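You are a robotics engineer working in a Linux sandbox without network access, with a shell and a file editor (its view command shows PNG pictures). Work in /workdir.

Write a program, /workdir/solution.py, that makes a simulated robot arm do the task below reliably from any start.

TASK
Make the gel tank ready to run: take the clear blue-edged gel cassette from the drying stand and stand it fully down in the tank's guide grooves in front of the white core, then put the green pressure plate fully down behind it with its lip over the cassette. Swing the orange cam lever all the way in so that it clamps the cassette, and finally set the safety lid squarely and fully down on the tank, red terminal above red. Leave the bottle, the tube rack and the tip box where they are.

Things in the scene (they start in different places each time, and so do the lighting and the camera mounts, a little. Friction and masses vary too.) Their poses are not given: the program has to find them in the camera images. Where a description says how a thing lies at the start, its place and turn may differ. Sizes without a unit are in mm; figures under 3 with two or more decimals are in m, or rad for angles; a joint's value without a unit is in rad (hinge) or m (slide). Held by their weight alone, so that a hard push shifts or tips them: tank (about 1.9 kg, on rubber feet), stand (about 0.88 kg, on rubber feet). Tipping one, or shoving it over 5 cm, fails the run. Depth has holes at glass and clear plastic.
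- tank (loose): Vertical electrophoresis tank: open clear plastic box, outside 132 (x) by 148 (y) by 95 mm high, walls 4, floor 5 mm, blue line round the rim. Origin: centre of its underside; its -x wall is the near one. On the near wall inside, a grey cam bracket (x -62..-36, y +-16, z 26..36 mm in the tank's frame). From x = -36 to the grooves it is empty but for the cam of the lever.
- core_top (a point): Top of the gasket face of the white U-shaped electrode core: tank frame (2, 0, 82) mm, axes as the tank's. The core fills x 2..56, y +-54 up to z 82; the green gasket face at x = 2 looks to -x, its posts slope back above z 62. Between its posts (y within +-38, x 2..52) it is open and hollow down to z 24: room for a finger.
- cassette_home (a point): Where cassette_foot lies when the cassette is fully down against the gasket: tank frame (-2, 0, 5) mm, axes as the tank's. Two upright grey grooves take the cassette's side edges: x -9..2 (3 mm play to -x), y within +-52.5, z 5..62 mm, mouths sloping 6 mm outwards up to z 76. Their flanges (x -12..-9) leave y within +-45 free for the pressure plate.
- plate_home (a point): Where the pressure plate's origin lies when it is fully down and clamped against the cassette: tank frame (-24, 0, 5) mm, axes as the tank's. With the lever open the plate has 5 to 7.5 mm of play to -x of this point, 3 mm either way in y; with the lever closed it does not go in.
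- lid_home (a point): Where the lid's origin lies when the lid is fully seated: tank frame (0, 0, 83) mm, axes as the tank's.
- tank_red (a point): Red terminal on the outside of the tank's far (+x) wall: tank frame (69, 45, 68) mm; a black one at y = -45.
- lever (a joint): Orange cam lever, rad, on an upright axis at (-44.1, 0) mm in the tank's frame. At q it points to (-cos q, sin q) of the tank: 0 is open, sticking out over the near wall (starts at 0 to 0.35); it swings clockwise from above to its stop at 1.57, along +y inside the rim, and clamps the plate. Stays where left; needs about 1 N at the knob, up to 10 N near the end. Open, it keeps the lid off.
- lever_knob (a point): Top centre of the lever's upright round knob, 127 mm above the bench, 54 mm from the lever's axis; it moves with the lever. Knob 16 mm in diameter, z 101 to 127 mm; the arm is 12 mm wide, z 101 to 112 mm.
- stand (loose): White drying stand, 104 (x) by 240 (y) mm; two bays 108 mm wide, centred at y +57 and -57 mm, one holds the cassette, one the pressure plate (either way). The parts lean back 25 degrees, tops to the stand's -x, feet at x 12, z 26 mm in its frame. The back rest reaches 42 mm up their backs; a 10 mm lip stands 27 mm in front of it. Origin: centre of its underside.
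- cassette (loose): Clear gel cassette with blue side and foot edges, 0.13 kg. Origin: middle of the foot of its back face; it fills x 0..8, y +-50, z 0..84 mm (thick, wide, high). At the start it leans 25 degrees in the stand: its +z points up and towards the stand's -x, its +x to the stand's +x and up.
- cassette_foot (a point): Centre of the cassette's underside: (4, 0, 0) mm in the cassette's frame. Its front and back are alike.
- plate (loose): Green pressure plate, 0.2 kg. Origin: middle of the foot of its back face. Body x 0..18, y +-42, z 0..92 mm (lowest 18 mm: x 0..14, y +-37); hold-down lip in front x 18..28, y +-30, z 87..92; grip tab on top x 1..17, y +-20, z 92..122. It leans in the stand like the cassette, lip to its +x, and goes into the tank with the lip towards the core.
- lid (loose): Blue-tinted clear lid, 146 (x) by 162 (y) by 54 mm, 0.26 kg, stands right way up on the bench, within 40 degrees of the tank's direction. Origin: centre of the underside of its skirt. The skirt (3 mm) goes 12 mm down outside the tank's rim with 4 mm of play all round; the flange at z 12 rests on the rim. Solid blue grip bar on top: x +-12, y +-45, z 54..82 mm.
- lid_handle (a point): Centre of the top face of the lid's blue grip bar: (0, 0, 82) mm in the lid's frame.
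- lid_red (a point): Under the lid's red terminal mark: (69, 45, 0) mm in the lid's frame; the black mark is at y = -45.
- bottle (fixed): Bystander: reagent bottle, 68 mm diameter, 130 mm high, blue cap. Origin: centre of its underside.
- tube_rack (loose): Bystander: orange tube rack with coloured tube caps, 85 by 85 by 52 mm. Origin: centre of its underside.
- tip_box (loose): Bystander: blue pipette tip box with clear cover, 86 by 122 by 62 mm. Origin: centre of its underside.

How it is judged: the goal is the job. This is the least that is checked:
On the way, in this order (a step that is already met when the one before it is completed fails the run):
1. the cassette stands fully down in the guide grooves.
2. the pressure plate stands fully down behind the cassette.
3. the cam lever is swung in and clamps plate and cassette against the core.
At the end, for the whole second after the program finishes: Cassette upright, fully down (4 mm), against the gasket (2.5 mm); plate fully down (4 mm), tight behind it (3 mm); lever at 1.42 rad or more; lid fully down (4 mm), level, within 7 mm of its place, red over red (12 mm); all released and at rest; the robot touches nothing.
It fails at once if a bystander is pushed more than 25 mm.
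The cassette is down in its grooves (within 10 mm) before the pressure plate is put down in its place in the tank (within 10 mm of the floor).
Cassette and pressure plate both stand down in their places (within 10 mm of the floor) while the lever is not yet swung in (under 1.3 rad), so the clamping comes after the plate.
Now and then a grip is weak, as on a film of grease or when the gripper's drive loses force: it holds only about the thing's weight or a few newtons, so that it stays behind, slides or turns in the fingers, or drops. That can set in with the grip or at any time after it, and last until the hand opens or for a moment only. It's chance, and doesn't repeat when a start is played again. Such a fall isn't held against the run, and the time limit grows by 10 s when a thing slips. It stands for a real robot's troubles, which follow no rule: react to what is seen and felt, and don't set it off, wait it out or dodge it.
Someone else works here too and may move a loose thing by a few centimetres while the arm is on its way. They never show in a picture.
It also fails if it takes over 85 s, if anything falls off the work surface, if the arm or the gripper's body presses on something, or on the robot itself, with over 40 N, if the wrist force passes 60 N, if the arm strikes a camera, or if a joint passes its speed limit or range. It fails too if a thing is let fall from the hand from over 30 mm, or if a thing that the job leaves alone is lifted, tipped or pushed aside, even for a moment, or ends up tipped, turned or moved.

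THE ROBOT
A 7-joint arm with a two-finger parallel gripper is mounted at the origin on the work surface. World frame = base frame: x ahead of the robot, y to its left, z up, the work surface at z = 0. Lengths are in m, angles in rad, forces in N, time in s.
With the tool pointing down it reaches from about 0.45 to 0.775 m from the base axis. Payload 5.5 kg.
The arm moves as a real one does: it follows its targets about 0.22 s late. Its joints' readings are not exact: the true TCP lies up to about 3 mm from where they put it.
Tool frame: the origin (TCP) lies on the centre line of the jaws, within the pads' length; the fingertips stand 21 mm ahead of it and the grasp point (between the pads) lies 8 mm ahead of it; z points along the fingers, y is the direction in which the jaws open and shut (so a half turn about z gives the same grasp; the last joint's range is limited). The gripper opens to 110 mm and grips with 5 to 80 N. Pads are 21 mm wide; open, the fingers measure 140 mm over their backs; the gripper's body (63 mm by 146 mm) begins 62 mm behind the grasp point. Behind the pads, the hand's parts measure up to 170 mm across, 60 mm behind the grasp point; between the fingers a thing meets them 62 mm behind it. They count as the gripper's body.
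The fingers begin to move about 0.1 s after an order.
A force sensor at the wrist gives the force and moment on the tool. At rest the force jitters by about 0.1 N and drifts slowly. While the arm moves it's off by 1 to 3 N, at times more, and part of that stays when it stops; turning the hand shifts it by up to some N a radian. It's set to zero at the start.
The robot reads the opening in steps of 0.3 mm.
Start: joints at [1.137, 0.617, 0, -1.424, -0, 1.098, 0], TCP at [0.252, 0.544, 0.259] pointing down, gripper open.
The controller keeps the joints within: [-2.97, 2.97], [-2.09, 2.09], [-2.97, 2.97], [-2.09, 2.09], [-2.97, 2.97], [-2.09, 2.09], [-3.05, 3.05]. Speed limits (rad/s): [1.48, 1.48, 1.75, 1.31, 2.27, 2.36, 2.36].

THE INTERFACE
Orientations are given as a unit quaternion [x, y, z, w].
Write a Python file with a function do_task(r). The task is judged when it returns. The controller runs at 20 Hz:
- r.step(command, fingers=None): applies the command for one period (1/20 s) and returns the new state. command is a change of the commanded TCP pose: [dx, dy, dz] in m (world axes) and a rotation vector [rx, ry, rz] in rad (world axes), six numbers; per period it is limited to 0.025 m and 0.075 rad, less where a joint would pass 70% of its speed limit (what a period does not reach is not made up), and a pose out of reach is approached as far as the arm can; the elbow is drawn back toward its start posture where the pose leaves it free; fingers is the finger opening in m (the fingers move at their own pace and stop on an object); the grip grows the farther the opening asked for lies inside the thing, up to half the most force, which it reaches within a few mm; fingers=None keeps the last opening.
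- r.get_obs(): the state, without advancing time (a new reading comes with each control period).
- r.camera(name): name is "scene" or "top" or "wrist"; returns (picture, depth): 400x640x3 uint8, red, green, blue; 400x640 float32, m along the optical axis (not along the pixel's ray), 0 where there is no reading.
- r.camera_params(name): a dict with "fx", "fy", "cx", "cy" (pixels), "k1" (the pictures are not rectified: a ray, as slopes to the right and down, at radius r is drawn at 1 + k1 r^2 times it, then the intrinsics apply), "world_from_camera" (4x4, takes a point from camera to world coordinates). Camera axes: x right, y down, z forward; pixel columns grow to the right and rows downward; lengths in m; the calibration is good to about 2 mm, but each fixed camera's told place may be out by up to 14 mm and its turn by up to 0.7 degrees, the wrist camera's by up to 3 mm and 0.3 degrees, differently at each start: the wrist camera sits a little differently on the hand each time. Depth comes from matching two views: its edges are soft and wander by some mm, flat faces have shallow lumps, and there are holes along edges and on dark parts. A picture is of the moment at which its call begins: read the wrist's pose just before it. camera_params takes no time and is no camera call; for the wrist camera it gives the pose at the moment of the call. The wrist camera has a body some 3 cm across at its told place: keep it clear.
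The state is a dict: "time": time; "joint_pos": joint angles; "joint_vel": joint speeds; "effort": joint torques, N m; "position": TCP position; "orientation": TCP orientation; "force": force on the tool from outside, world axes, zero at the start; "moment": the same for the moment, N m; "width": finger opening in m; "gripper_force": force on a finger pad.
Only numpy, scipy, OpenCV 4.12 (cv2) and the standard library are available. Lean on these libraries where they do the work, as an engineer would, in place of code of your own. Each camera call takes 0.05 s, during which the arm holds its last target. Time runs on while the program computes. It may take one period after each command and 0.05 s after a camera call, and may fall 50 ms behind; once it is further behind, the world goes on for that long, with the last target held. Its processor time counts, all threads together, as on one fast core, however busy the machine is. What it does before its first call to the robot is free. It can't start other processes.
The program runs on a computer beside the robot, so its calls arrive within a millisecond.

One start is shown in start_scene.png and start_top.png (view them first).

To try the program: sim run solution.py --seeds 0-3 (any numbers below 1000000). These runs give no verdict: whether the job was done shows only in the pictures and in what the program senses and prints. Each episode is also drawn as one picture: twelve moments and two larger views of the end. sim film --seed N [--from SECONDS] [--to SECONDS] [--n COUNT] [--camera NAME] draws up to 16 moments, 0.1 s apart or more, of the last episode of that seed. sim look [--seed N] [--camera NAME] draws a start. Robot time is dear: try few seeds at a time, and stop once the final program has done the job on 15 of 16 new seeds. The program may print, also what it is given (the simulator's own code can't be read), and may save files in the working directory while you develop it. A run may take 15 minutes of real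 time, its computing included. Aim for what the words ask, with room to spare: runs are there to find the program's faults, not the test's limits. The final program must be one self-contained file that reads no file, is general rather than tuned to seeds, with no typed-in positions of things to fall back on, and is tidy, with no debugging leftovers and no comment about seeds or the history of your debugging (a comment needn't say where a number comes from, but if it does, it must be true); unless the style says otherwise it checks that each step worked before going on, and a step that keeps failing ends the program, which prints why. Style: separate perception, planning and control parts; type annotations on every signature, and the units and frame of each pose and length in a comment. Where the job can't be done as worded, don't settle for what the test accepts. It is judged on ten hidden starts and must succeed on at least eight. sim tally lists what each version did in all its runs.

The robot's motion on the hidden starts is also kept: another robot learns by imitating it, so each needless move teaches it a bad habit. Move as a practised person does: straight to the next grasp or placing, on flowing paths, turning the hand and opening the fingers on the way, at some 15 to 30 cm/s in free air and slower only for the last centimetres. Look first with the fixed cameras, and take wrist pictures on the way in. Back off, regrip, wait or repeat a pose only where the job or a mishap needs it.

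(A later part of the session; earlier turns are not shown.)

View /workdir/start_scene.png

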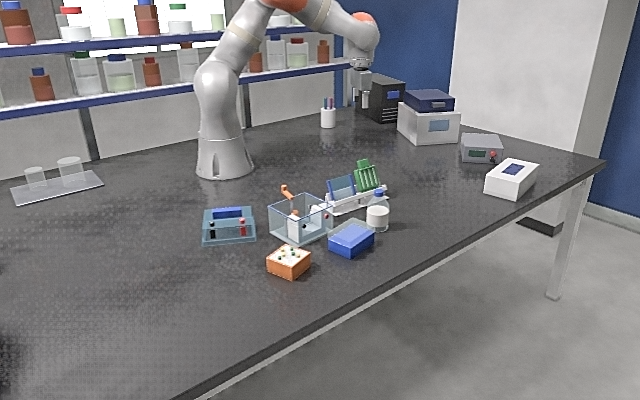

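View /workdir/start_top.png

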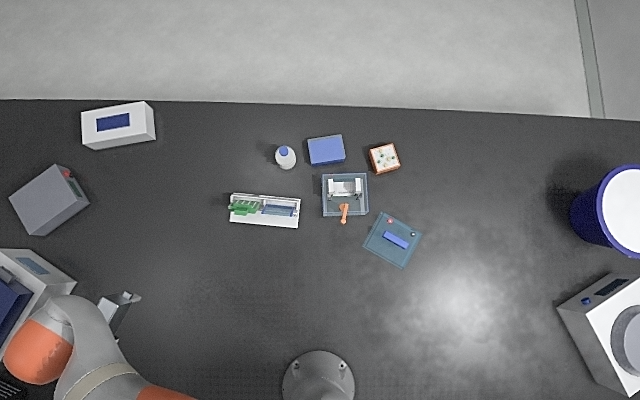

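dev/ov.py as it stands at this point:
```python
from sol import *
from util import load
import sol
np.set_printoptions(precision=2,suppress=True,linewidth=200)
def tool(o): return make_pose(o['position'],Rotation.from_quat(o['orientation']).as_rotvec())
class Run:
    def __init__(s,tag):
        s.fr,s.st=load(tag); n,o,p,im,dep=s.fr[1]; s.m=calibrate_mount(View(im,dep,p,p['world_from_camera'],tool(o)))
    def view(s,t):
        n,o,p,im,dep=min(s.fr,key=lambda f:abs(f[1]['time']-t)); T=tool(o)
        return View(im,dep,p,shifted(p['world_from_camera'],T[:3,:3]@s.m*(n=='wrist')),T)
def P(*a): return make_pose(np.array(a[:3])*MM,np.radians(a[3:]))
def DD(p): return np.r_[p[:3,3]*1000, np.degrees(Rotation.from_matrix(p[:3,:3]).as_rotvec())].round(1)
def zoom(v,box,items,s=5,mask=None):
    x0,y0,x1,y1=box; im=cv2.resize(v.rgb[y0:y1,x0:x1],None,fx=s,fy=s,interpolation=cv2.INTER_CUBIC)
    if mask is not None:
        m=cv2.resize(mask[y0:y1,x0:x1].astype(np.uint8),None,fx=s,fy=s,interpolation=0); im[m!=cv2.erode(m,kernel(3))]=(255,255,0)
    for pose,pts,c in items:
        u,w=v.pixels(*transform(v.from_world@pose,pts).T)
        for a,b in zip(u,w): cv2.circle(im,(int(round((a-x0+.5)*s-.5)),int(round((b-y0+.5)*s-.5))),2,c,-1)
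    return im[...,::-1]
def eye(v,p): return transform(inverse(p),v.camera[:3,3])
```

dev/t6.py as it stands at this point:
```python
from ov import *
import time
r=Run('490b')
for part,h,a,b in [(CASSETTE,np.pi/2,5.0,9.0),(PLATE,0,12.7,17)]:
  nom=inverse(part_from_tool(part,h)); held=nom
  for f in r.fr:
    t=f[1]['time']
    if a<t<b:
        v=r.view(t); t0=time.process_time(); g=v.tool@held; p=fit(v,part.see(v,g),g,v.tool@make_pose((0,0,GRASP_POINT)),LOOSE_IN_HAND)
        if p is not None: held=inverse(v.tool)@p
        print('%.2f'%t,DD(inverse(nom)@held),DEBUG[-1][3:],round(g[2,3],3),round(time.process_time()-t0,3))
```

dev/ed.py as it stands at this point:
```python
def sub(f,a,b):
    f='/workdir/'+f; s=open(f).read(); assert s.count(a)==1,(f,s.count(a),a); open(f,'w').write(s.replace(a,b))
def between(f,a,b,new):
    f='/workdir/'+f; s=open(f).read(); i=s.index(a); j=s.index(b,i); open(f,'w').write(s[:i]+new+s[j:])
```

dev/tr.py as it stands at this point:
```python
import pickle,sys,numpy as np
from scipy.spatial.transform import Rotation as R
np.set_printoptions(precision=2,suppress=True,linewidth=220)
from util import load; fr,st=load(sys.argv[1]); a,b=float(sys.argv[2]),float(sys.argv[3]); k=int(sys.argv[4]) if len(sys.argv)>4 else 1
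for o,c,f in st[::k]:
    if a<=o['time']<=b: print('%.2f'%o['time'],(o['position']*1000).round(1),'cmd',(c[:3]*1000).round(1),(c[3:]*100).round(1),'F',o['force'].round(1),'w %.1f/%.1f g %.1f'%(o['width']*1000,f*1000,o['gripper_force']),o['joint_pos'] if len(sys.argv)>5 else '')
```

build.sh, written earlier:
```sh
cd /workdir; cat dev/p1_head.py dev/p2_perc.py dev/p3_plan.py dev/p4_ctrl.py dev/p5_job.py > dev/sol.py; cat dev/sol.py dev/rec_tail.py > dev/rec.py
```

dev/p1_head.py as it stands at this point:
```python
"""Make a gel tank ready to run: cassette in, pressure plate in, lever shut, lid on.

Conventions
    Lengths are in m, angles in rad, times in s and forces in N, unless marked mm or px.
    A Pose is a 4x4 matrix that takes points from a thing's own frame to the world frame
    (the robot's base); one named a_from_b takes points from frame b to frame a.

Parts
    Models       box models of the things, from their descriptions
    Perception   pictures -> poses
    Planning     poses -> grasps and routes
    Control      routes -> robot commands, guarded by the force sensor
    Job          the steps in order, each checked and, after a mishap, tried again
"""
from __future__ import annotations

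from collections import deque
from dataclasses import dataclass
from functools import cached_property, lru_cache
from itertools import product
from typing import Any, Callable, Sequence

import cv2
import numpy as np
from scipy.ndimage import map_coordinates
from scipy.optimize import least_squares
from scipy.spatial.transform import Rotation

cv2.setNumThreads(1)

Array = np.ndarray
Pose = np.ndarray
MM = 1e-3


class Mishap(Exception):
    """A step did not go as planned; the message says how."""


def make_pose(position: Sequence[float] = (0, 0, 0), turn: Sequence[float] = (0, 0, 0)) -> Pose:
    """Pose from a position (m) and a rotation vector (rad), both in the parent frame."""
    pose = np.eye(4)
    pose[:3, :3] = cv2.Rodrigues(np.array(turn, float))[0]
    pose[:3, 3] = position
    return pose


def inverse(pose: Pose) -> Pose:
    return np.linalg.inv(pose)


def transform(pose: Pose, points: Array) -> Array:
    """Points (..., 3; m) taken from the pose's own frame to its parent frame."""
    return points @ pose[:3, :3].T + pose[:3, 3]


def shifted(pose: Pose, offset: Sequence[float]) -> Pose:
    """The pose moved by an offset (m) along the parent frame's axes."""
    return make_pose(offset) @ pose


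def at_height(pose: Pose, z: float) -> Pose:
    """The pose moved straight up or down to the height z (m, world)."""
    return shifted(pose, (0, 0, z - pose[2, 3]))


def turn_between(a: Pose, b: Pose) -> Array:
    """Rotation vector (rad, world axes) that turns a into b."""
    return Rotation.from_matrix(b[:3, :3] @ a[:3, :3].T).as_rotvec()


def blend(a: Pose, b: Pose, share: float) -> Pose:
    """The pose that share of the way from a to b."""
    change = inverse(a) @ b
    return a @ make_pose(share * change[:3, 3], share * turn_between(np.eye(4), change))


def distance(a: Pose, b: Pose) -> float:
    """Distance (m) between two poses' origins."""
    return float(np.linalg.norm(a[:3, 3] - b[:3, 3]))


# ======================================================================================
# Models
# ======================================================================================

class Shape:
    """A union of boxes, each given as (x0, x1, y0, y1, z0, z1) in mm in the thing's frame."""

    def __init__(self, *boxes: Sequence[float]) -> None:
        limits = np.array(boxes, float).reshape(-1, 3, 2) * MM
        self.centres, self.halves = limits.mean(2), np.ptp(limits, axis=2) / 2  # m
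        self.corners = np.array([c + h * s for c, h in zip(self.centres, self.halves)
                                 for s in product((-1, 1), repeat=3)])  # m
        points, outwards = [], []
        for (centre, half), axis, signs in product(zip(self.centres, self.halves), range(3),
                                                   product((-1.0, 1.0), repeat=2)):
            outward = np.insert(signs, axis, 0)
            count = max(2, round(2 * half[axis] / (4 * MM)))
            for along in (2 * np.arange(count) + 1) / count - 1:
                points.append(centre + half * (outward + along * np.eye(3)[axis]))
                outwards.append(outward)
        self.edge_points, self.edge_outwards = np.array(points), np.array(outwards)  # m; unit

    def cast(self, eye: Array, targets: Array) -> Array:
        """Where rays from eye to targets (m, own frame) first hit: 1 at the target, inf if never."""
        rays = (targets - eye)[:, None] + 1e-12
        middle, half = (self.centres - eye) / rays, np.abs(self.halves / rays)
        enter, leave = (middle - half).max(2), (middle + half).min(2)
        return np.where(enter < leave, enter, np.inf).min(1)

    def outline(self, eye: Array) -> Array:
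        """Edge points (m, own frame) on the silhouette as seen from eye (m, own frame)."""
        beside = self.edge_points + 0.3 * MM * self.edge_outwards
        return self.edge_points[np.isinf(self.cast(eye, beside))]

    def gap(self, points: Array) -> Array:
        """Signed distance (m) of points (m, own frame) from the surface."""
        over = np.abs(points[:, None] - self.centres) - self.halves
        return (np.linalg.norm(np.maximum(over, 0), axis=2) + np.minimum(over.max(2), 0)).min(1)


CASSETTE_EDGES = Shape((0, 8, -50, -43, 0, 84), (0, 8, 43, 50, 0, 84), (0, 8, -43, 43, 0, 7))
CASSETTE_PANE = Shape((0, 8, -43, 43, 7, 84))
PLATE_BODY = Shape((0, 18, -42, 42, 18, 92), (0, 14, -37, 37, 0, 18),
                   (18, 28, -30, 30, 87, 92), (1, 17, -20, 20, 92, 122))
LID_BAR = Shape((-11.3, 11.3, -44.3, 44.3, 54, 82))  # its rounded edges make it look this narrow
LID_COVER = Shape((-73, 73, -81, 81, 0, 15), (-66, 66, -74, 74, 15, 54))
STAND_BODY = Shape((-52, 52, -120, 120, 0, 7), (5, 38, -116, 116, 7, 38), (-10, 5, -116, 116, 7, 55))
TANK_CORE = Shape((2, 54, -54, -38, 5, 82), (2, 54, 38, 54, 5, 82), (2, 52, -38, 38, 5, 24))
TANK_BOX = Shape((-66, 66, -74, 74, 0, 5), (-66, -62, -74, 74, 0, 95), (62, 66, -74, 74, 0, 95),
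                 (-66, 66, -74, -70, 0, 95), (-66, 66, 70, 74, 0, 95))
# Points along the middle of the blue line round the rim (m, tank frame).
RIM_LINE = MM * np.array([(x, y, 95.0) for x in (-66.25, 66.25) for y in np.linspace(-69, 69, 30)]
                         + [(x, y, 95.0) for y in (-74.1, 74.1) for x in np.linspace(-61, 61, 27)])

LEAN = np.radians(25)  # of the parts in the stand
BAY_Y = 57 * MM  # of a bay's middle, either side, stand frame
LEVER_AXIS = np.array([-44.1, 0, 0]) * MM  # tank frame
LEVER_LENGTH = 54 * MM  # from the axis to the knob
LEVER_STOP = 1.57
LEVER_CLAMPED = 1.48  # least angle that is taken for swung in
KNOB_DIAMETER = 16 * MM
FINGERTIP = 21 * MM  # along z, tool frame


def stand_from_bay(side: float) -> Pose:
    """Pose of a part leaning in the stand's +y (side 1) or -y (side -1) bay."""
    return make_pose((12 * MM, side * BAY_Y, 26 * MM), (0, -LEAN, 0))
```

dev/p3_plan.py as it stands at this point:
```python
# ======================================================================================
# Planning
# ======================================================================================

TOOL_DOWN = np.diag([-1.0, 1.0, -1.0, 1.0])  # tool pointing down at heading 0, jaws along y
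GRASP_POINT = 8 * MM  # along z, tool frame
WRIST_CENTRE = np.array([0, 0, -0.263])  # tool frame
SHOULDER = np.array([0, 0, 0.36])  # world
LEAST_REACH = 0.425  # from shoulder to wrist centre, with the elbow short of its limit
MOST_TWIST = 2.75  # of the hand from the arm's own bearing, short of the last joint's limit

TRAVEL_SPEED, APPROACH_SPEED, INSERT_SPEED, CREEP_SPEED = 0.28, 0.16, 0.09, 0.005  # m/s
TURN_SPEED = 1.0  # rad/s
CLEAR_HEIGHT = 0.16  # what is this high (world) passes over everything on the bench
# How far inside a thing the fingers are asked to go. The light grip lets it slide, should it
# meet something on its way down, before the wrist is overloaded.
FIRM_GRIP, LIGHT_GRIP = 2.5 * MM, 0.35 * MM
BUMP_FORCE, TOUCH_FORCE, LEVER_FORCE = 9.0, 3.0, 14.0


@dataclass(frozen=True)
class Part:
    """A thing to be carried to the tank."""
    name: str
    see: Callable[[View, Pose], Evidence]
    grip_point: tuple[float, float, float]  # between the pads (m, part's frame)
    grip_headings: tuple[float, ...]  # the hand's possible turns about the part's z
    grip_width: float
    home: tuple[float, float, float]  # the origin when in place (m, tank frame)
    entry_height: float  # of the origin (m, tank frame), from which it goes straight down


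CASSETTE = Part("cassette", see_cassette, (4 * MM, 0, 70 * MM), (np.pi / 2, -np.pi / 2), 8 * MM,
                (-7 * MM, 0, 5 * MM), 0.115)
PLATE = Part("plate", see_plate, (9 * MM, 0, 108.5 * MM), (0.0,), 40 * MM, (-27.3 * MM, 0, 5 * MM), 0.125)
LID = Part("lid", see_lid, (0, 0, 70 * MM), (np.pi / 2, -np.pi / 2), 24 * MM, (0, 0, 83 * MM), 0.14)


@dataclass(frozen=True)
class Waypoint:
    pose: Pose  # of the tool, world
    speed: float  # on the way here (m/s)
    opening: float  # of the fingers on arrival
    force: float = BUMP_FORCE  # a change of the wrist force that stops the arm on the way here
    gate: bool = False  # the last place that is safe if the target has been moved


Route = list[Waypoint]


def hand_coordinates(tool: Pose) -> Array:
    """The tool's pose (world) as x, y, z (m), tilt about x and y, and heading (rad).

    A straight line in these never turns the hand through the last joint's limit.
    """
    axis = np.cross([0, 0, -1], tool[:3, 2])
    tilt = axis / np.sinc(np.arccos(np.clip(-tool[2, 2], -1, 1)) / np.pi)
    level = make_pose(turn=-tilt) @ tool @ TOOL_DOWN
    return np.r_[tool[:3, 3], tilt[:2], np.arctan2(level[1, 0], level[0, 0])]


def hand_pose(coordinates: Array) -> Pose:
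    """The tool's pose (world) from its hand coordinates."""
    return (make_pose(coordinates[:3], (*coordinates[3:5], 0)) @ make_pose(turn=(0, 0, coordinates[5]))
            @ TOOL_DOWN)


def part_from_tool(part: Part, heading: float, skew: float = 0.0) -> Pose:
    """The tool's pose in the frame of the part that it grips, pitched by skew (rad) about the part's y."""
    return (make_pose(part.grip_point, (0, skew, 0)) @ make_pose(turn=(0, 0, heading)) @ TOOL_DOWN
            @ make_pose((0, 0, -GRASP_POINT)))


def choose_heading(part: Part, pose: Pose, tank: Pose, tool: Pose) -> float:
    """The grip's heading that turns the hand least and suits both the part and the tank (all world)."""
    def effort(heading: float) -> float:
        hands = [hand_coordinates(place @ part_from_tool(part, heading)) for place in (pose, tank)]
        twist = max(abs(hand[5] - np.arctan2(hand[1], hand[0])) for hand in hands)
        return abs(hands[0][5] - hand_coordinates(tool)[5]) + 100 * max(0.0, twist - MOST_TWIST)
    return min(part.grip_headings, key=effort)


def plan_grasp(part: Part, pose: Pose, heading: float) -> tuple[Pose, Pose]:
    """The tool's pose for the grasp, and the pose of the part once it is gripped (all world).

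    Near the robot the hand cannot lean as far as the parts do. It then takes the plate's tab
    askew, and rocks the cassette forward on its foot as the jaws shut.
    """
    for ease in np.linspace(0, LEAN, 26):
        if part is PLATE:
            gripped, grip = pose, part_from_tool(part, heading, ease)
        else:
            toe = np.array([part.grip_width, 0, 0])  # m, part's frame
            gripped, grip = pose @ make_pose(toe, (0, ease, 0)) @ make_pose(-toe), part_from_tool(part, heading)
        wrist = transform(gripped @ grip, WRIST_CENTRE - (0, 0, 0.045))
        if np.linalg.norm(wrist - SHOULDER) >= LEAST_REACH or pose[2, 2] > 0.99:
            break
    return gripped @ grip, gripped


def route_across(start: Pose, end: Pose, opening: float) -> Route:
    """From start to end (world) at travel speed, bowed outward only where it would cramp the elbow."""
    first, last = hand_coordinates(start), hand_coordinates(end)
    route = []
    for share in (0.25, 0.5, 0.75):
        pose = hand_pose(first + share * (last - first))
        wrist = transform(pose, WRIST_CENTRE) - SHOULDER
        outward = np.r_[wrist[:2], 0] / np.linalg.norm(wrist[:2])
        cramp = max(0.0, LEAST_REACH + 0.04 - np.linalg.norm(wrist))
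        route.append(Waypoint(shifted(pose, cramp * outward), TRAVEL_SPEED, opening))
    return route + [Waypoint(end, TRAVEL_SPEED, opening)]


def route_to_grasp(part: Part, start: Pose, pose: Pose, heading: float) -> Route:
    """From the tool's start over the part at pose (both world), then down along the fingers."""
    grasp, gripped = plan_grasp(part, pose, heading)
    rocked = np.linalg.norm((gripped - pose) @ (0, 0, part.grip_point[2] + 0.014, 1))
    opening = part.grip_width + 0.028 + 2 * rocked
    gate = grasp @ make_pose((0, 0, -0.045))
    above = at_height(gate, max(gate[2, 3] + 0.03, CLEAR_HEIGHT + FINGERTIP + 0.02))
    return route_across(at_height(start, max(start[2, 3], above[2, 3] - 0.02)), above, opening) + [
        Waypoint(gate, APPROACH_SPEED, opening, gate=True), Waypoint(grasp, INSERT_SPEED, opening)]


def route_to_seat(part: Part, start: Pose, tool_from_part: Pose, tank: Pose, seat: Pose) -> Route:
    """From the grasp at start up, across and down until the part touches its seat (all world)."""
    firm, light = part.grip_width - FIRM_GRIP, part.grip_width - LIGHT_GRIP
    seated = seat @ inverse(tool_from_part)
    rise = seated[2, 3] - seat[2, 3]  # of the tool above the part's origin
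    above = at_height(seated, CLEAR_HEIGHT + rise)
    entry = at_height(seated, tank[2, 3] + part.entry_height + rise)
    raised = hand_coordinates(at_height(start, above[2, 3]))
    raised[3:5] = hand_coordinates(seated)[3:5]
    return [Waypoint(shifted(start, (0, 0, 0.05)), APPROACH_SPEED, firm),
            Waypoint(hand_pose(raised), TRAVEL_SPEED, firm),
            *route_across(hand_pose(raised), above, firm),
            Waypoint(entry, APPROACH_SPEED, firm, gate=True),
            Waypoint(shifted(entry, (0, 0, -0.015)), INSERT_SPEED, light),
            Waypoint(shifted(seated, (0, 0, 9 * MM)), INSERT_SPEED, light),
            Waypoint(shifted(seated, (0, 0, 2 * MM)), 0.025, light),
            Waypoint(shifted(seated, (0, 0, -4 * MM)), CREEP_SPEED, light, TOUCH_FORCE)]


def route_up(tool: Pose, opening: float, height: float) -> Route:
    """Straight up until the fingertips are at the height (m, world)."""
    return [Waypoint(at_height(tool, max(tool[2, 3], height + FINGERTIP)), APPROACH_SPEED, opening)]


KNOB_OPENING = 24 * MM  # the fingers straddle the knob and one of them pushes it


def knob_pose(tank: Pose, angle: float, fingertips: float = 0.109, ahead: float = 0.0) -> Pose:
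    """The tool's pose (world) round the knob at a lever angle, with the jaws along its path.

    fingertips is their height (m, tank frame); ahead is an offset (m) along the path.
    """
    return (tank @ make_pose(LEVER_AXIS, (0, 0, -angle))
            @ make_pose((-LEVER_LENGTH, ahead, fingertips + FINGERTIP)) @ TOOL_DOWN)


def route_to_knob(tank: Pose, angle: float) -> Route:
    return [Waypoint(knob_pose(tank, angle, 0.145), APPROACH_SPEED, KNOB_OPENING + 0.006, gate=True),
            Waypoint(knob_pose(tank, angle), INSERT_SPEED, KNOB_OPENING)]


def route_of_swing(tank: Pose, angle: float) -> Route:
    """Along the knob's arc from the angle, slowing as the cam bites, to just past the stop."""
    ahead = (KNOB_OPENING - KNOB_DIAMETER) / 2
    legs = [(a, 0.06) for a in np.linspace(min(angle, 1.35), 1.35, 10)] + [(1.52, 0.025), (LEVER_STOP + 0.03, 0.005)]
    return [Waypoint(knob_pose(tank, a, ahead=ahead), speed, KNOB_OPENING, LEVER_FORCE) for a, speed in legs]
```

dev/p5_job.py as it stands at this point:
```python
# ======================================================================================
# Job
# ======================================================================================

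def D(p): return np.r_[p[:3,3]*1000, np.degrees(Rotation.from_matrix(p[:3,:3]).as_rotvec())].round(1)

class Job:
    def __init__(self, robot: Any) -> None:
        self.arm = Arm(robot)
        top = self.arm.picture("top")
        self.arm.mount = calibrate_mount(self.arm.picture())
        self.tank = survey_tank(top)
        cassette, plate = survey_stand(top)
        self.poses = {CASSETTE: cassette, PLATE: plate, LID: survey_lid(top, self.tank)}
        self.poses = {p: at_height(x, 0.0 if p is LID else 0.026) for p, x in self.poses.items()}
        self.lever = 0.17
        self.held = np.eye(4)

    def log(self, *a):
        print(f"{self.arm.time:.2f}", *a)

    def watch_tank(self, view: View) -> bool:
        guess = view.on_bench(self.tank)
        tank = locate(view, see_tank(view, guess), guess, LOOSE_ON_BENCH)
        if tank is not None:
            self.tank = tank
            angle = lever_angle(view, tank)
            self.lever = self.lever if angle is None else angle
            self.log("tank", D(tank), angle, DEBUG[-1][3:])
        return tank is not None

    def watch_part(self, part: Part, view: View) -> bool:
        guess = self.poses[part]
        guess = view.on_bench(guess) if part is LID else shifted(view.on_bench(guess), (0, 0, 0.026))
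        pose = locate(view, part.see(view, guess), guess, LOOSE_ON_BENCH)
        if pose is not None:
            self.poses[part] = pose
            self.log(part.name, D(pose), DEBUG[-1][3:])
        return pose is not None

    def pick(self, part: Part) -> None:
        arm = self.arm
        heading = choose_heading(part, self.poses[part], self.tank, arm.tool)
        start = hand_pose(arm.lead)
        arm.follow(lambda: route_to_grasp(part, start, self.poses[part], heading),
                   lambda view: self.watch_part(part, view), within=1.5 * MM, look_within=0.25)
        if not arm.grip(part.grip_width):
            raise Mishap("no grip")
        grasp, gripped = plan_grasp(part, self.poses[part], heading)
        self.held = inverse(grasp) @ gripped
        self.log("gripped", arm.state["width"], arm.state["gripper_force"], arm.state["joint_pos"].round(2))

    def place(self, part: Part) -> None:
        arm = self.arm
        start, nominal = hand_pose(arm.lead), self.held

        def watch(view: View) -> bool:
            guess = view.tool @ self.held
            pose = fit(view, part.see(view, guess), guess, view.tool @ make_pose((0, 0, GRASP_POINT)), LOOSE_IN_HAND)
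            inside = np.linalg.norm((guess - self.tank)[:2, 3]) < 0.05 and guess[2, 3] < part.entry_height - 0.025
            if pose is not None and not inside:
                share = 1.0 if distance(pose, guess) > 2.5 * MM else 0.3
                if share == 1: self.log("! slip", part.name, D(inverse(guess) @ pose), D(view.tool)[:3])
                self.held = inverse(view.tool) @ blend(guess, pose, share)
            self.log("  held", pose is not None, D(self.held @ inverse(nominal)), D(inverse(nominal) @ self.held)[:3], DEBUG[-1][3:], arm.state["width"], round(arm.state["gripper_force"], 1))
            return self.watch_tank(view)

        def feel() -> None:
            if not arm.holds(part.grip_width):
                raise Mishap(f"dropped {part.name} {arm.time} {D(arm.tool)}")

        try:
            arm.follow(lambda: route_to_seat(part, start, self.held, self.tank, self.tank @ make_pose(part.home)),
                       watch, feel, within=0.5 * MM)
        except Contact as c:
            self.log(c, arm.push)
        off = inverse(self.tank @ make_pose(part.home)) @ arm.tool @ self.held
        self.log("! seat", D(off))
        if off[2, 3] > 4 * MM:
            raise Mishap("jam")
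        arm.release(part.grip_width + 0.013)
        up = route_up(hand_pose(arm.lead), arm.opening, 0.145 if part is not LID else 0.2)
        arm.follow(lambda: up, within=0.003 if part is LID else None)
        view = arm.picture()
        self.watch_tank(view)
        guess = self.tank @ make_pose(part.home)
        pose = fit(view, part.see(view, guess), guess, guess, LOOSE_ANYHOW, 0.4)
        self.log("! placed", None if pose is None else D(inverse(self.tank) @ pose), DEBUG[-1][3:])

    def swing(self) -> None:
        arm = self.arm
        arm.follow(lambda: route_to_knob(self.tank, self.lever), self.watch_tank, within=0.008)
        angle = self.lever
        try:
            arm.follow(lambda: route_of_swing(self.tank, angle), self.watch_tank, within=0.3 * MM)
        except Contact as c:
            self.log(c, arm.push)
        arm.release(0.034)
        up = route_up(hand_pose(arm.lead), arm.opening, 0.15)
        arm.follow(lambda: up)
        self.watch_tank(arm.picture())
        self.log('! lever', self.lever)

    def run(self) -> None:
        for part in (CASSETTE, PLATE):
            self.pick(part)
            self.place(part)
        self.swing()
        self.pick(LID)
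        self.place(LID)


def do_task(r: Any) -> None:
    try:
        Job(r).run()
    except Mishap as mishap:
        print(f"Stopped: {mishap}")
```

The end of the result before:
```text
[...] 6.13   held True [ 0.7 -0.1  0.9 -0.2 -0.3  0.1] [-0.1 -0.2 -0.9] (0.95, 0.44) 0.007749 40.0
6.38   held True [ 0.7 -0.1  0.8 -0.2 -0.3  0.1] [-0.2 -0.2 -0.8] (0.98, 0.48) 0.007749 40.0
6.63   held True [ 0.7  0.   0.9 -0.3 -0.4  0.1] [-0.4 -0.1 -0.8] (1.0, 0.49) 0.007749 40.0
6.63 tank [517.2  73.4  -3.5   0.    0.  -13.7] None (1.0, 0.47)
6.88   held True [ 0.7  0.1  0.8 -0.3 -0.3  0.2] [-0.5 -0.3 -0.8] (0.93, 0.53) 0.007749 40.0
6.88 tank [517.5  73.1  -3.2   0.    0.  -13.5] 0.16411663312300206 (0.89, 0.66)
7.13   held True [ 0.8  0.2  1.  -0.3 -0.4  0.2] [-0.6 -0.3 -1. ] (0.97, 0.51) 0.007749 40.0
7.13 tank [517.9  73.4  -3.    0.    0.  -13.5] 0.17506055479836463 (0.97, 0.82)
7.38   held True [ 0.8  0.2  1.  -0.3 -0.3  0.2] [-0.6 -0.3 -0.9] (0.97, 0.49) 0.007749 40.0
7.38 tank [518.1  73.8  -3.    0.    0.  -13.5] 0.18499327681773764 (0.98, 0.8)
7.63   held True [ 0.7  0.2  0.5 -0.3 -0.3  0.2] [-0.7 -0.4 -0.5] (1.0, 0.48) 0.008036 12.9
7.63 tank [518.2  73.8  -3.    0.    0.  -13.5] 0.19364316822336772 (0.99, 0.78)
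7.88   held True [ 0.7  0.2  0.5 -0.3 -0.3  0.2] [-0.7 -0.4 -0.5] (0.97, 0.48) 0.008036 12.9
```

```bash
cd /workdir; cat > dev/t6.py <<'E'
from ov import *
import time,sol
r=Run('490b'); V=[r.view(f[1]['time']) for f in r.fr if 5.2<f[1]['time']<8.1]
for e,top,foot in [(0,84,7),(0.3,84.5,7),(0.5,84.5,7),(0.5,84.5,5),(0.7,84.5,6),(0.5,84.5,10)]:
  sol.CASSETTE_EDGES=Shape((-e,8+e,-50-e,-43+e,0,top),(-e,8+e,43-e,50+e,0,top),(0,8,-43,43,0,foot))
  nom=inverse(part_from_tool(CASSETTE,np.pi/2)); held=nom; O=[]
  for v in V:
        g=v.tool@held; p=fit(v,see_cassette(v,g),g,v.tool@make_pose((0,0,GRASP_POINT)),LOOSE_IN_HAND)
        if p is not None: held=inverse(v.tool)@p; O.append(np.r_[DD(inverse(nom)@held),DEBUG[-1][3]])
  print(e,top,foot,np.mean(O,0),np.std(O,0))
E
python3 dev/t6.py
```

```text
0 84 7 [-0.57 -0.31 -0.87  0.36  0.35 -0.24  0.95] [0.34 0.21 0.74 0.17 0.1  0.06 0.05]
0.3 84.5 7 [-0.46 -0.89 -2.17  0.07  0.25 -0.29  0.95] [0.24 0.23 0.45 0.17 0.12 0.12 0.05]
0.5 84.5 7 [-0.46 -1.22 -2.32  0.    0.18 -0.33  0.93] [0.19 0.24 0.43 0.19 0.12 0.16 0.07]
0.5 84.5 5 [-0.33 -1.27 -2.2  -0.07  0.14 -0.29  0.93] [0.19 0.26 0.46 0.22 0.13 0.13 0.07]
0.7 84.5 6 [-0.36 -1.46 -2.38  0.02  0.02 -0.33  0.88] [0.14 0.25 0.49 0.22 0.1  0.19 0.07]
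0.5 84.5 10 [-0.6  -1.19 -2.33  0.02  0.23 -0.44  0.93] [0.23 0.27 0.46 0.21 0.13 0.21 0.07]
```

```bash
cd /workdir/dev; python3 - <<'E'
from ed import *
sub('dev/p1_head.py',"CASSETTE_EDGES = Shape((0, 8, -50, -43, 0, 84), (0, 8, 43, 50, 0, 84), (0, 8, -43, 43, 0, 7))","CASSETTE_EDGES = Shape((-0.3, 8.3, -50, -43, 0, 84.5), (-0.3, 8.3, 43, 50, 0, 84.5), (0, 8, -43, 43, 0, 7))")
L='dev/p3_plan.py'
between(L,"    return (tank @ make_pose(LEVER_AXIS","def route_to_knob",'''    pose = (tank @ make_pose(LEVER_AXIS, (0, 0, -angle))
            @ make_pose((-LEVER_LENGTH, ahead, fingertips + FINGERTIP)) @ TOOL_DOWN)
    # Close to the robot the hand leans outward, about its fingertips, to spare the elbow.
    cramp = max(0.0, LEAST_REACH - np.linalg.norm(transform(pose, WRIST_CENTRE) - SHOULDER))
    lean = np.cross((0, 0, 1), pose[:3, 3]) / np.linalg.norm(pose[:2, 3]) * cramp / -WRIST_CENTRE[2]
    tips = transform(pose, np.array([0, 0, FINGERTIP]))
    return make_pose(tips, lean) @ make_pose(-tips) @ pose


''')
between(L,"def route_of_swing","\n\n\n" if False else "    ahead = (",'''def route_of_swing(tank: Pose, angle: float) -> Route:
    """Along the knob's arc from the angle to the stop, slowing as the cam bites."""
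''')
sub(L,"[(1.52, 0.025), (LEVER_STOP + 0.03, 0.005)]","[(1.5, 0.03), (LEVER_STOP, 0.012)]")
open('/workdir/'+L,'a').write('''def route_off_knob(tank: Pose, angle: float) -> Route:
    return [Waypoint(knob_pose(tank, angle, 0.114), INSERT_SPEED / 2, KNOB_OPENING, LEVER_FORCE),
            Waypoint(knob_pose(tank, angle, CLEAR_HEIGHT), APPROACH_SPEED, KNOB_OPENING + 0.006, LEVER_FORCE)]


''')
J='dev/p5_job.py'
between(J,"        except Contact as c:\n            self.log(c, arm.push)\n        arm.release(0.034)","        self.watch_tank(arm.picture())","        except Contact as c:\n            self.log('!', c, arm.push)\n        arm.follow(lambda: route_off_knob(self.tank, self.lever))\n")
sub(J,"self.watch_tank, within=0.3 * MM","self.watch_tank, within=1 * MM")
sub(J,"guess, guess, LOOSE_ANYHOW, 0.4)","guess, guess, LOOSE_UPRIGHT, 0.4)")
sub(J,"            self.poses[part] = pose\n","            if part is CASSETTE: self.poses[PLATE] = pose @ inverse(self.poses[CASSETTE]) @ self.poses[PLATE]\n            self.poses[part] = pose\n")
sub(J,"            self.log(c, arm.push)","            self.log('!', c, arm.push)")
sub(J,'''        print(f"Stopped: {mishap}")''','''        print(f"Stopped: {mishap}")
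        for _ in range(20): r.step(np.zeros(6))
        r.get_obs(); r.camera_params("wrist"); r.camera("wrist")''')
E
cd ..; sh dev/build.sh; time sim run dev/rec.py --seeds 1-4
```

```text
seed 1: ran (8.25 s)
  peaks (forces smoothed over 0.04 s; joint_speed as a share of its limit): {'wrist_N': 14.91, 'joint_speed': 0.55}
  printed:
    tag 978b
    5.90 ! the hand met 15 N [ 8.7  -0.34  9.68]
    5.90 ! seat [-152.  -577.5   23.7   -5.4  -24.7  -23.6]
    Stopped: jam
seed 2: ran (29.65 s, 0.05 s of it while the program computed)
  peaks (forces smoothed over 0.04 s; joint_speed as a share of its limit): {'wrist_N': 22.64, 'joint_speed': 0.59}; upsets: ['tank was moved 19 mm at 6.8 s']
  printed:
    tag 931d
    9.05 ! the hand met 11 N [-2.76 -0.9  18.79]
    9.05 ! seat [ 0.  -0.1  0.3 -0.  -0.2 -0.1]
    9.80 ! placed [-8.6  0.4  5.4  0.   0.  -2. ] (0.52, 0.57)
    17.00 ! the hand met 10 N [ 0.01  1.54 14.13]
    17.00 ! seat [ 0.2 -0.4  0.5 -0.1 -0.2  0. ]
    17.50 ! placed [-26.7   0.2   5.7   0.    0.   -1.7] (0.47, 0.83)
    21.55 ! lever 1.5675180416318704
    27.15 ! the hand met 19 N [-6.43 -1.55 25.61]
    27.15 ! seat [-0.3 -0.4  0.7 -0.1  0.1 -0. ]
    28.35 ! placed [ 0.2 -1.4 84.1  0.   0.  -0.2] (1.0, 1.0)
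seed 3: ran (31.62 s, 0.22 s of it while the program computed)
  peaks (forces smoothed over 0.04 s; joint_speed as a share of its limit): {'wrist_N': 22.59, 'joint_speed': 0.57}; upsets: ['tank was moved 25 mm at 2.1 s']
  printed:
    tag 2f16
    9.62 ! the hand met 13 N [-2.76  3.05 24.85]
    9.62 ! seat [ 0.1 -0.   0.5 -0.  -0.2 -0. ]
    10.37 ! placed None (0.32, 0.53)
    17.62 ! the hand met 7 N [-0.77  0.65 15.52]
    17.62 ! seat [ 0.2 -0.4 -0.3 -0.1 -0.2  0. ]
    18.12 ! placed None (0.35, 0.81)
    22.12 ! lever 1.563010966585301
    29.12 ! the hand met 10 N [-2.13 -0.41 19.71]
    29.12 ! seat [-0.2 -0.4 -0.2 -0.2  0.  -0. ]
    30.32 ! placed [ 0.3 -1.  83.4  0.   0.  -0.3] (1.0, 1.0)
seed 4: ran (7.75 s, 0.1 s of it while the program computed)
  peaks (forces smoothed over 0.04 s; joint_speed as a share of its limit): {'wrist_N': 14.55, 'joint_speed': 0.59}
  printed:
    tag ad99
    5.40 ! the hand met 15 N [10.09  0.91  8.05]
    5.40 ! seat [  16.4 -247.7   35.2    1.3  -25.1    5.7]
    Stopped: jam
seed 1 drawn, picture: /workdir/pics/film_25_1.png
seed 2 drawn, picture: /workdir/pics/film_25_2.png
seed 3 drawn, picture: /workdir/pics/film_25_3.png
seed 4 drawn, picture: /workdir/pics/film_25_4.png
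4 run

real	5m12.453s
user	0m0.065s
sys	0m0.034s
```

View /workdir/pics/film_25_2.png

```bash
cd /workdir; cat data/log_978b.txt data/log_ad99.txt; python3 dev/tr.py 978b 5.1 6.2 1 j;  python3 dev/tr.py ad99 4.6 5.6 1 j; grep -v held data/log_931d.txt | sed -n '5,16p'; sed -n '/lever/,$p' data/log_931d.txt
```

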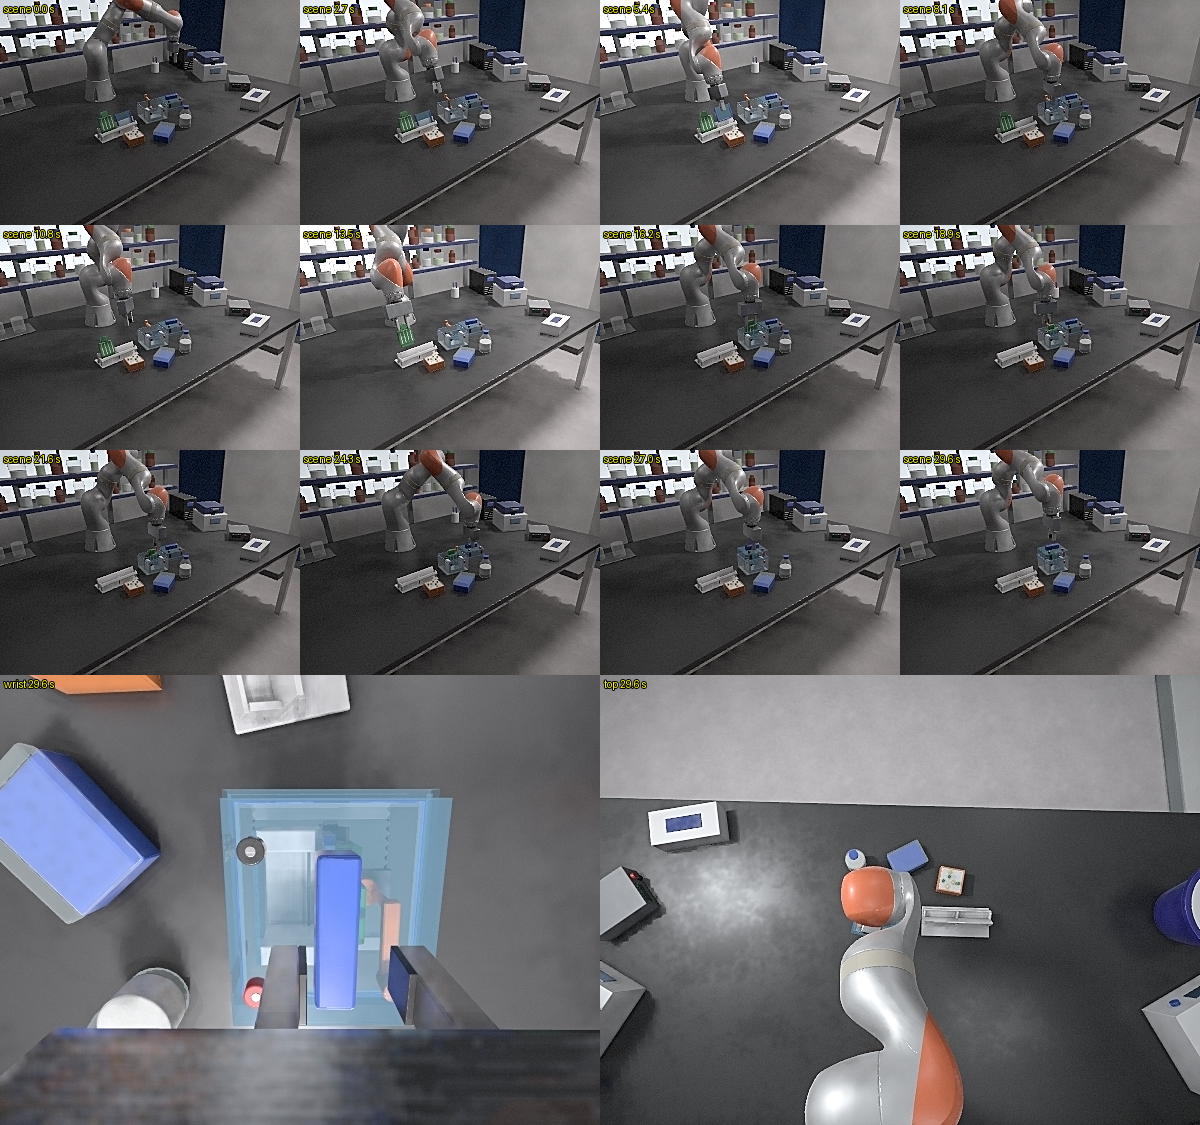

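```text
4.45 cassette [ 541.  -449.9   22.4   -2.5  -24.9  -11.1] (0.69, 0.28)
4.70 cassette [ 542.2 -450.3   22.5   -2.3  -24.9  -10.3] (0.82, 0.31)
4.95 cassette [ 542.4 -450.1   22.5   -2.3  -24.9  -10.2] (0.78, 0.32)
5.80 gripped 0.008896999999999999 39.17450198001461 [-0.93  0.88  0.18 -1.55  0.33  0.4  -2.52]
5.90 ! the hand met 15 N [ 8.7  -0.34  9.68]
5.90 ! seat [-152.  -577.5   23.7   -5.4  -24.7  -23.6]
Stopped: jam
3.90 cassette [ 548.8 -191.3   24.5   -1.7  -25.    -7.5] (0.66, 0.28)
4.15 cassette [ 550.5 -190.7   24.5   -1.3  -25.    -6. ] (0.69, 0.28)
4.40 cassette [ 550.  -190.8   24.3   -1.5  -25.    -6.6] (0.74, 0.28)
5.30 gripped 0.009471 37.68971707293531 [-0.56  0.68  0.19 -1.99  0.17  0.07 -2.06]
5.40 ! the hand met 15 N [10.09  0.91  8.05]
5.40 ! seat [  16.4 -247.7   35.2    1.3  -25.1    5.7]
Stopped: jam
5.10 [ 502.6 -441.8  116.4] cmd [ 1.6 -0.3 -3.1] [-0.  -0.   0.2] F [-0.1  0.6  0.1] w 35.9/36.0 g 0.0 [-0.93  0.82  0.16 -1.58  0.36  0.42 -2.53]
5.15 [ 504.5 -442.5  112.7] cmd [ 1.7 -0.4 -3.4] [-0.  -0.   0.2] F [-0.1  0.1  0.5] w 35.9/36.0 g 0.0 [-0.93  0.83  0.16 -1.58  0.36  0.41 -2.53]
5.25 [ 508.  -443.5  105.7] cmd [ 1.  -0.2 -1.9] [-0.  -0.   0.2] F [-0.   0.4 -1. ] w 35.9/36.0 g 0.0 [-0.93  0.85  0.17 -1.56  0.35  0.41 -2.53]
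5.30 [ 509.4 -443.8  103. ] cmd [ 0.2 -0.  -0.4] [-0. -0.  0.] F [ 0.  -0.1 -0. ] w 35.9/36.0 g 0.0 [-0.93  0.85  0.17 -1.56  0.35  0.4  -2.52]
5.35 [ 510.5 -444.1  100.7] cmd [0. 0. 0.] [ 0.  0. -0.] F [ 0.  -0.2 -0.3] w 35.9/36.0 g 0.0 [-0.93  0.86  0.17 -1.56  0.35  0.4  -2.52]
5.40 [ 511.4 -444.3   98.9] cmd [0. 0. 0.] [ 0.  0. -0.] F [-0.1 -0.2 -0.3] w 35.9/36.0 g 0.0 [-0.93  0.87  0.17 -1.55  0.34  0.4  -2.52]
5.50 [ 512.5 -444.6   96.7] cmd [0. 0. 0.] [ 0.  0. -0.] F [-0. -0. -0.] w 35.9/36.0 g 0.0 [-0.93  0.87  0.17 -1.55  0.34  0.4  -2.52]
5.55 [ 512.8 -444.6   96.1] cmd [0. 0. 0.] [ 0.  0. -0.] F [0.  0.2 0.2] w 35.9/36.0 g 0.0 [-0.93  0.87  0.17 -1.55  0.34  0.4  -2.52]
5.60 [ 513.1 -444.7   95.6] cmd [-0. -0.  0.] [-0.  0.  0.] F [-0.3  0.4  0.1] w 35.9/5.5 g 0.0 [-0.93  0.87  0.17 -1.55  0.34  0.4  -2.52]
5.65 [ 513.2 -444.7   95.4] cmd [0. 0. 0.] [-0.  0.  0.] F [-0.2  0.3 -0. ] w 35.9/5.5 g 0.0 [-0.93  0.87  0.18 -1.55  0.34  0.4  -2.52]
5.70 [ 513.3 -444.8   95.2] cmd [0. 0. 0.] [-0.  0.  0.] F [-0.1  0.2  0.1] w 27.0/5.5 g 0.0 [-0.93  0.88  0.18 -1.55  0.33  0.4  -2.52]
5.75 [ 513.4 -444.8   95.1] cmd [0. 0. 0.] [-0.  0.  0.] F [1.4 0.5 5.8] w 13.5/5.5 g 2.8 [-0.93  0.88  0.18 -1.55  0.33  0.4  -2.52]
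5.80 [ 514.  -445.1   95.6] cmd [0. 0. 0.] [-0.  0.  0.] F [12.1  0.8 16.6] w 8.9/5.5 g 39.2 [-0.93  0.88  0.18 -1.55  0.33  0.4  -2.52]
5.85 [ 514.5 -445.1   95.9] cmd [0. 0. 2.] [ 0.  0. -0.] F [ 9.3 -0.  11.6] w 8.6/5.5 g 39.0 [-0.93  0.88  0.18 -1.54  0.33  0.4  -2.51]
5.90 [ 514.5 -445.1   96. ] cmd [ 1.3 -0.3 -0.6] [-0.2 -0.2  0. ] F [ 8.6 -0.2  9.8] w 8.6/5.5 g 38.8 [-0.93  0.88  0.18 -1.54  0.33  0.4  -2.51]
4.60 [ 513.3 -186.5  110.7] cmd [ 1.2 -0.1 -2.3] [-0.  -0.  -0.4] F [ 0.1  0.  -0.7] w 35.9/36.0 g 0.0 [-0.58  0.64  0.21 -2.01  0.18  0.09 -2.08]
4.70 [ 516.6 -186.7  104.8] cmd [ 0.4  0.  -0.8] [-0.  -0.  -0.2] F [ 0.7 -0.3 -0.5] w 35.9/36.0 g 0.0 [-0.57  0.66  0.2  -2.    0.18  0.08 -2.07]
4.75 [ 517.8 -186.7  102.5] cmd [0. 0. 0.] [-0.  0.  0.] F [ 0.7 -0.2 -0.4] w 35.9/36.0 g 0.0 [-0.57  0.66  0.2  -2.    0.18  0.08 -2.07]
4.80 [ 518.7 -186.8  100.8] cmd [0. 0. 0.] [-0.  0.  0.] F [ 0.4 -0.4 -0.4] w 35.9/36.0 g 0.0 [-0.56  0.67  0.2  -1.99  0.18  0.08 -2.07]
4.85 [ 519.3 -186.8   99.5] cmd [0. 0. 0.] [-0.  0.  0.] F [ 0.4  0.1 -0.1] w 35.9/36.0 g 0.0 [-0.56  0.67  0.19 -1.99  0.18  0.07 -2.06]
4.95 [ 520.1 -186.9   98. ] cmd [ 0. -0. -0.] [-0. -0.  0.] F [ 0.2  0.2 -0.2] w 35.9/36.0 g 0.0 [-0.56  0.68  0.19 -1.99  0.18  0.07 -2.06]
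5.00 [ 520.3 -186.9   97.6] cmd [ 0.  -0.1 -0. ] [-0. -0.  0.] F [ 0.2  0.1 -0.3] w 35.9/36.0 g 0.0 [-0.56  0.68  0.19 -1.99  0.18  0.07 -2.06]
5.05 [ 520.4 -186.9   97.4] cmd [ 0. -0. -0.] [-0. -0.  0.] F [ 0.3  0.1 -0.4] w 35.9/5.5 g 0.0 [-0.56  0.68  0.19 -1.99  0.18  0.07 -2.06]
5.10 [ 520.6 -186.9   97.2] cmd [0. 0. 0.] [ 0.  0. -0.] F [ 0.1  0.2 -0.4] w 35.9/5.5 g 0.0 [-0.56  0.68  0.19 -1.99  0.18  0.07 -2.06]
5.15 [ 520.6 -186.9   97. ] cmd [0. 0. 0.] [ 0.  0. -0.] F [-0.1  0.4 -0.1] w 27.0/5.5 g 0.0 [-0.56  0.68  0.19 -1.99  0.18  0.07 -2.06]
5.20 [ 520.8 -187.    97. ] cmd [0. 0. 0.] [ 0.  0. -0.] F [ 3.1 -0.9  7.1] w 13.5/5.5 g 2.2 [-0.56  0.68  0.19 -1.99  0.18  0.07 -2.06]
5.25 [ 521.6 -187.2   97.5] cmd [0. 0. 0.] [ 0.  0. -0.] F [10.2  2.4 12.1] w 9.8/5.5 g 37.9 [-0.56  0.68  0.19 -1.99  0.17  0.07 -2.06]
5.30 [ 521.9 -187.2   97.7] cmd [0. 0. 0.] [ 0.  0. -0.] F [ 9.2  1.5 11.4] w 9.5/5.5 g 37.7 [-0.56  0.68  0.19 -1.99  0.17  0.07 -2.06]
5.35 [ 522.  -187.2   97.7] cmd [-0. -0.  2.] [ 0. -0.  0.] F [ 8.7  1.4 11.9] w 9.5/5.5 g 37.7 [-0.56  0.68  0.19 -1.99  0.17  0.07 -2.06]
5.40 [ 522.  -187.2   97.8] cmd [ 1.4  0.2 -0.6] [-0.1 -0.1 -0.2] F [10.3  0.8  7.7] w 9.5/5.5 g 37.5 [-0.56  0.68  0.19 -1.99  0.17  0.07 -2.06]
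4.20 cassette [ 577.  -137.    23.    -0.2  -25.    -1. ] (0.98, 0.43)
4.45 cassette [ 576.9 -136.9   23.1   -0.2  -25.    -1. ] (0.96, 0.43)
4.80 gripped 0.007749 39.93937790393829 [-0.45  0.7   0.19 -1.96  0.1   0.08 -1.98]
6.15 tank [552.2  82.4  -3.9   0.    0.  -11.7] None (1.0, 0.4)
6.40 tank [552.1  81.5  -3.8   0.    0.  -11.4] 0.05472007216816736 (0.98, 0.56)
6.65 tank [552.4  81.8  -3.7   0.    0.  -11.5] 0.06379393405831227 (0.95, 0.87)
6.90 tank [569.   72.3  -3.6   0.    0.  -11.6] 0.08157091294600119 (0.94, 0.82)
7.15 tank [569.3  72.   -3.4   0.    0.  -11.5] 0.08928898775082755 (0.98, 0.79)
7.40 tank [569.2  72.   -3.4   0.    0.  -11.4] 0.0930684524478472 (0.99, 0.77)
7.65 tank [568.9  71.9  -3.4   0.    0.  -11.5] 0.09717190416018862 (0.99, 0.69)
7.90 tank [568.9  72.1  -3.3   0.    0.  -11.6] 0.09809131001970817 (1.0, 0.65)
8.15 tank [568.8  72.2  -3.2   0.    0.  -11.5] 0.10210479335494904 (1.0, 0.59)
21.55 ! lever 1.5675180416318704
22.30 lid [497.9 298.   -3.8   0.    0.  -12.9] (1.0, 0.83)
22.55 lid [498.2 297.3  -3.5   0.    0.  -13.1] (1.0, 1.0)
22.80 lid [498.3 297.4  -3.5   0.    0.  -13.1] (1.0, 1.0)
23.05 lid [498.3 297.4  -3.3   0.    0.  -13.1] (1.0, 0.92)
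23.30 lid [498.5 297.7  -3.2   0.    0.  -13.1] (1.0, 0.74)
23.55 lid [498.2 298.1  -3.1   0.    0.  -12.9] (0.98, 0.65)
23.95 gripped 0.023821 39.9774295091629 [ 0.61  0.85 -0.11 -1.57  0.12  0.73  2.25]
24.05   held True [ 0.  -0.  -0.2 -0.   0.1 -0. ] [-0.   0.2  0.2] (1.0, 0.44) 0.023821 40.0
24.30   held True [ 0.1 -0.1 -0.4 -0.   0.  -0.1] [-0.1  0.1  0.4] (1.0, 0.46) 0.023821 40.0
24.55   held True [ 0.1 -0.1 -0.3 -0.   0.1 -0.1] [-0.1  0.3  0.3] (1.0, 0.46) 0.023821 40.0
24.80   held True [ 0.1 -0.1 -0.4  0.   0.1 -0.1] [-0.1  0.2  0.4] (0.97, 0.49) 0.023821 40.0
25.05   held True [ 0.2 -0.2 -0.4 -0.   0.1 -0.1] [-0.2  0.3  0.4] (0.97, 0.47) 0.023821 40.0
25.30   held True [ 0.2 -0.2 -0.3 -0.   0.1 -0.1] [-0.2  0.4  0.3] (1.0, 0.44) 0.023821 40.0
25.30 tank [569.4  69.7  -3.3   0.    0.  -10.9] 1.547878130242247 (0.68, 0.49)
25.55   held True [ 0.2 -0.2 -0.4 -0.   0.2 -0.2] [-0.2  0.5  0.4] (1.0, 0.44) 0.023821 40.0
25.55 tank [569.   70.9  -3.4   0.    0.  -11.6] None (0.87, 0.59)
25.80   held True [ 0.2 -0.2 -0.3 -0.   0.2 -0.2] [-0.2  0.5  0.3] (1.0, 0.36) 0.023821 40.0
25.80 tank [568.2  70.6  -3.6   0.    0.  -11.4] None (0.78, 0.67)
26.05   held True [ 0.3 -0.3 -0.3 -0.   0.3 -0.2] [-0.3  0.7  0.3] (0.97, 0.42) 0.023821 36.5
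26.05 tank [568.2  72.1  -3.6   0.    0.  -11.7] None (0.65, 0.68)
26.30   held True [ 0.3 -0.3 -0.2  0.   0.2 -0.2] [-0.4  0.7  0.2] (0.97, 0.44) 0.023821 13.1
26.30 tank [568.1  72.   -3.5   0.    0.  -11.6] None (0.65, 0.68)
26.55   held True [ 0.3 -0.3 -0.2  0.   0.2 -0.2] [-0.4  0.7  0.2] (0.97, 0.49) 0.023821 13.1
26.80   held True [ 0.3 -0.3 -0.2  0.   0.2 -0.2] [-0.4  0.7  0.2] (0.94, 0.46) 0.023821 13.1
27.05   held True [ 0.3 -0.3 -0.2  0.   0.2 -0.2] [-0.4  0.7  0.2] (0.94, 0.44) 0.023821 13.4
27.15 ! the hand met 19 N [-6.43 -1.55 25.61]
27.15 ! seat [-0.3 -0.4  0.7 -0.1  0.1 -0. ]
28.35 tank [568.2  72.2  -3.6   0.    0.  -11.7] None (0.72, 0.69)
28.35 ! placed [ 0.2 -1.4 84.1  0.   0.  -0.2] (1.0, 1.0)
Traceback (most recent call last):
  File "/workdir/dev/tr.py", line 6, in <module>
    if a<=o['time']<=b: print('%.2f'%o['time'],(o['position']*1000).round(1),'cmd',(c[:3]*1000).round(1),(c[3:]*100).round(1),'F',o['force'].round(1),'w %.1f/%.1f g %.1f'%(o['width']*1000,f*1000,o['gripper_force']),o['joint_pos'] if len(sys.argv)>5 else '')
                                                                                                                                                                                            ~^~~~~
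TypeError: unsupported operand type(s) for *: 'NoneType' and 'int'
Traceback (most recent call last):
  File "/workdir/dev/tr.py", line 6, in <module>
    if a<=o['time']<=b: print('%.2f'%o['time'],(o['position']*1000).round(1),'cmd',(c[:3]*1000).round(1),(c[3:]*100).round(1),'F',o['force'].round(1),'w %.1f/%.1f g %.1f'%(o['width']*1000,f*1000,o['gripper_force']),o['joint_pos'] if len(sys.argv)>5 else '')
                                                                                                                                                                                            ~^~~~~
TypeError: unsupported operand type(s) for *: 'NoneType' and 'int'
```

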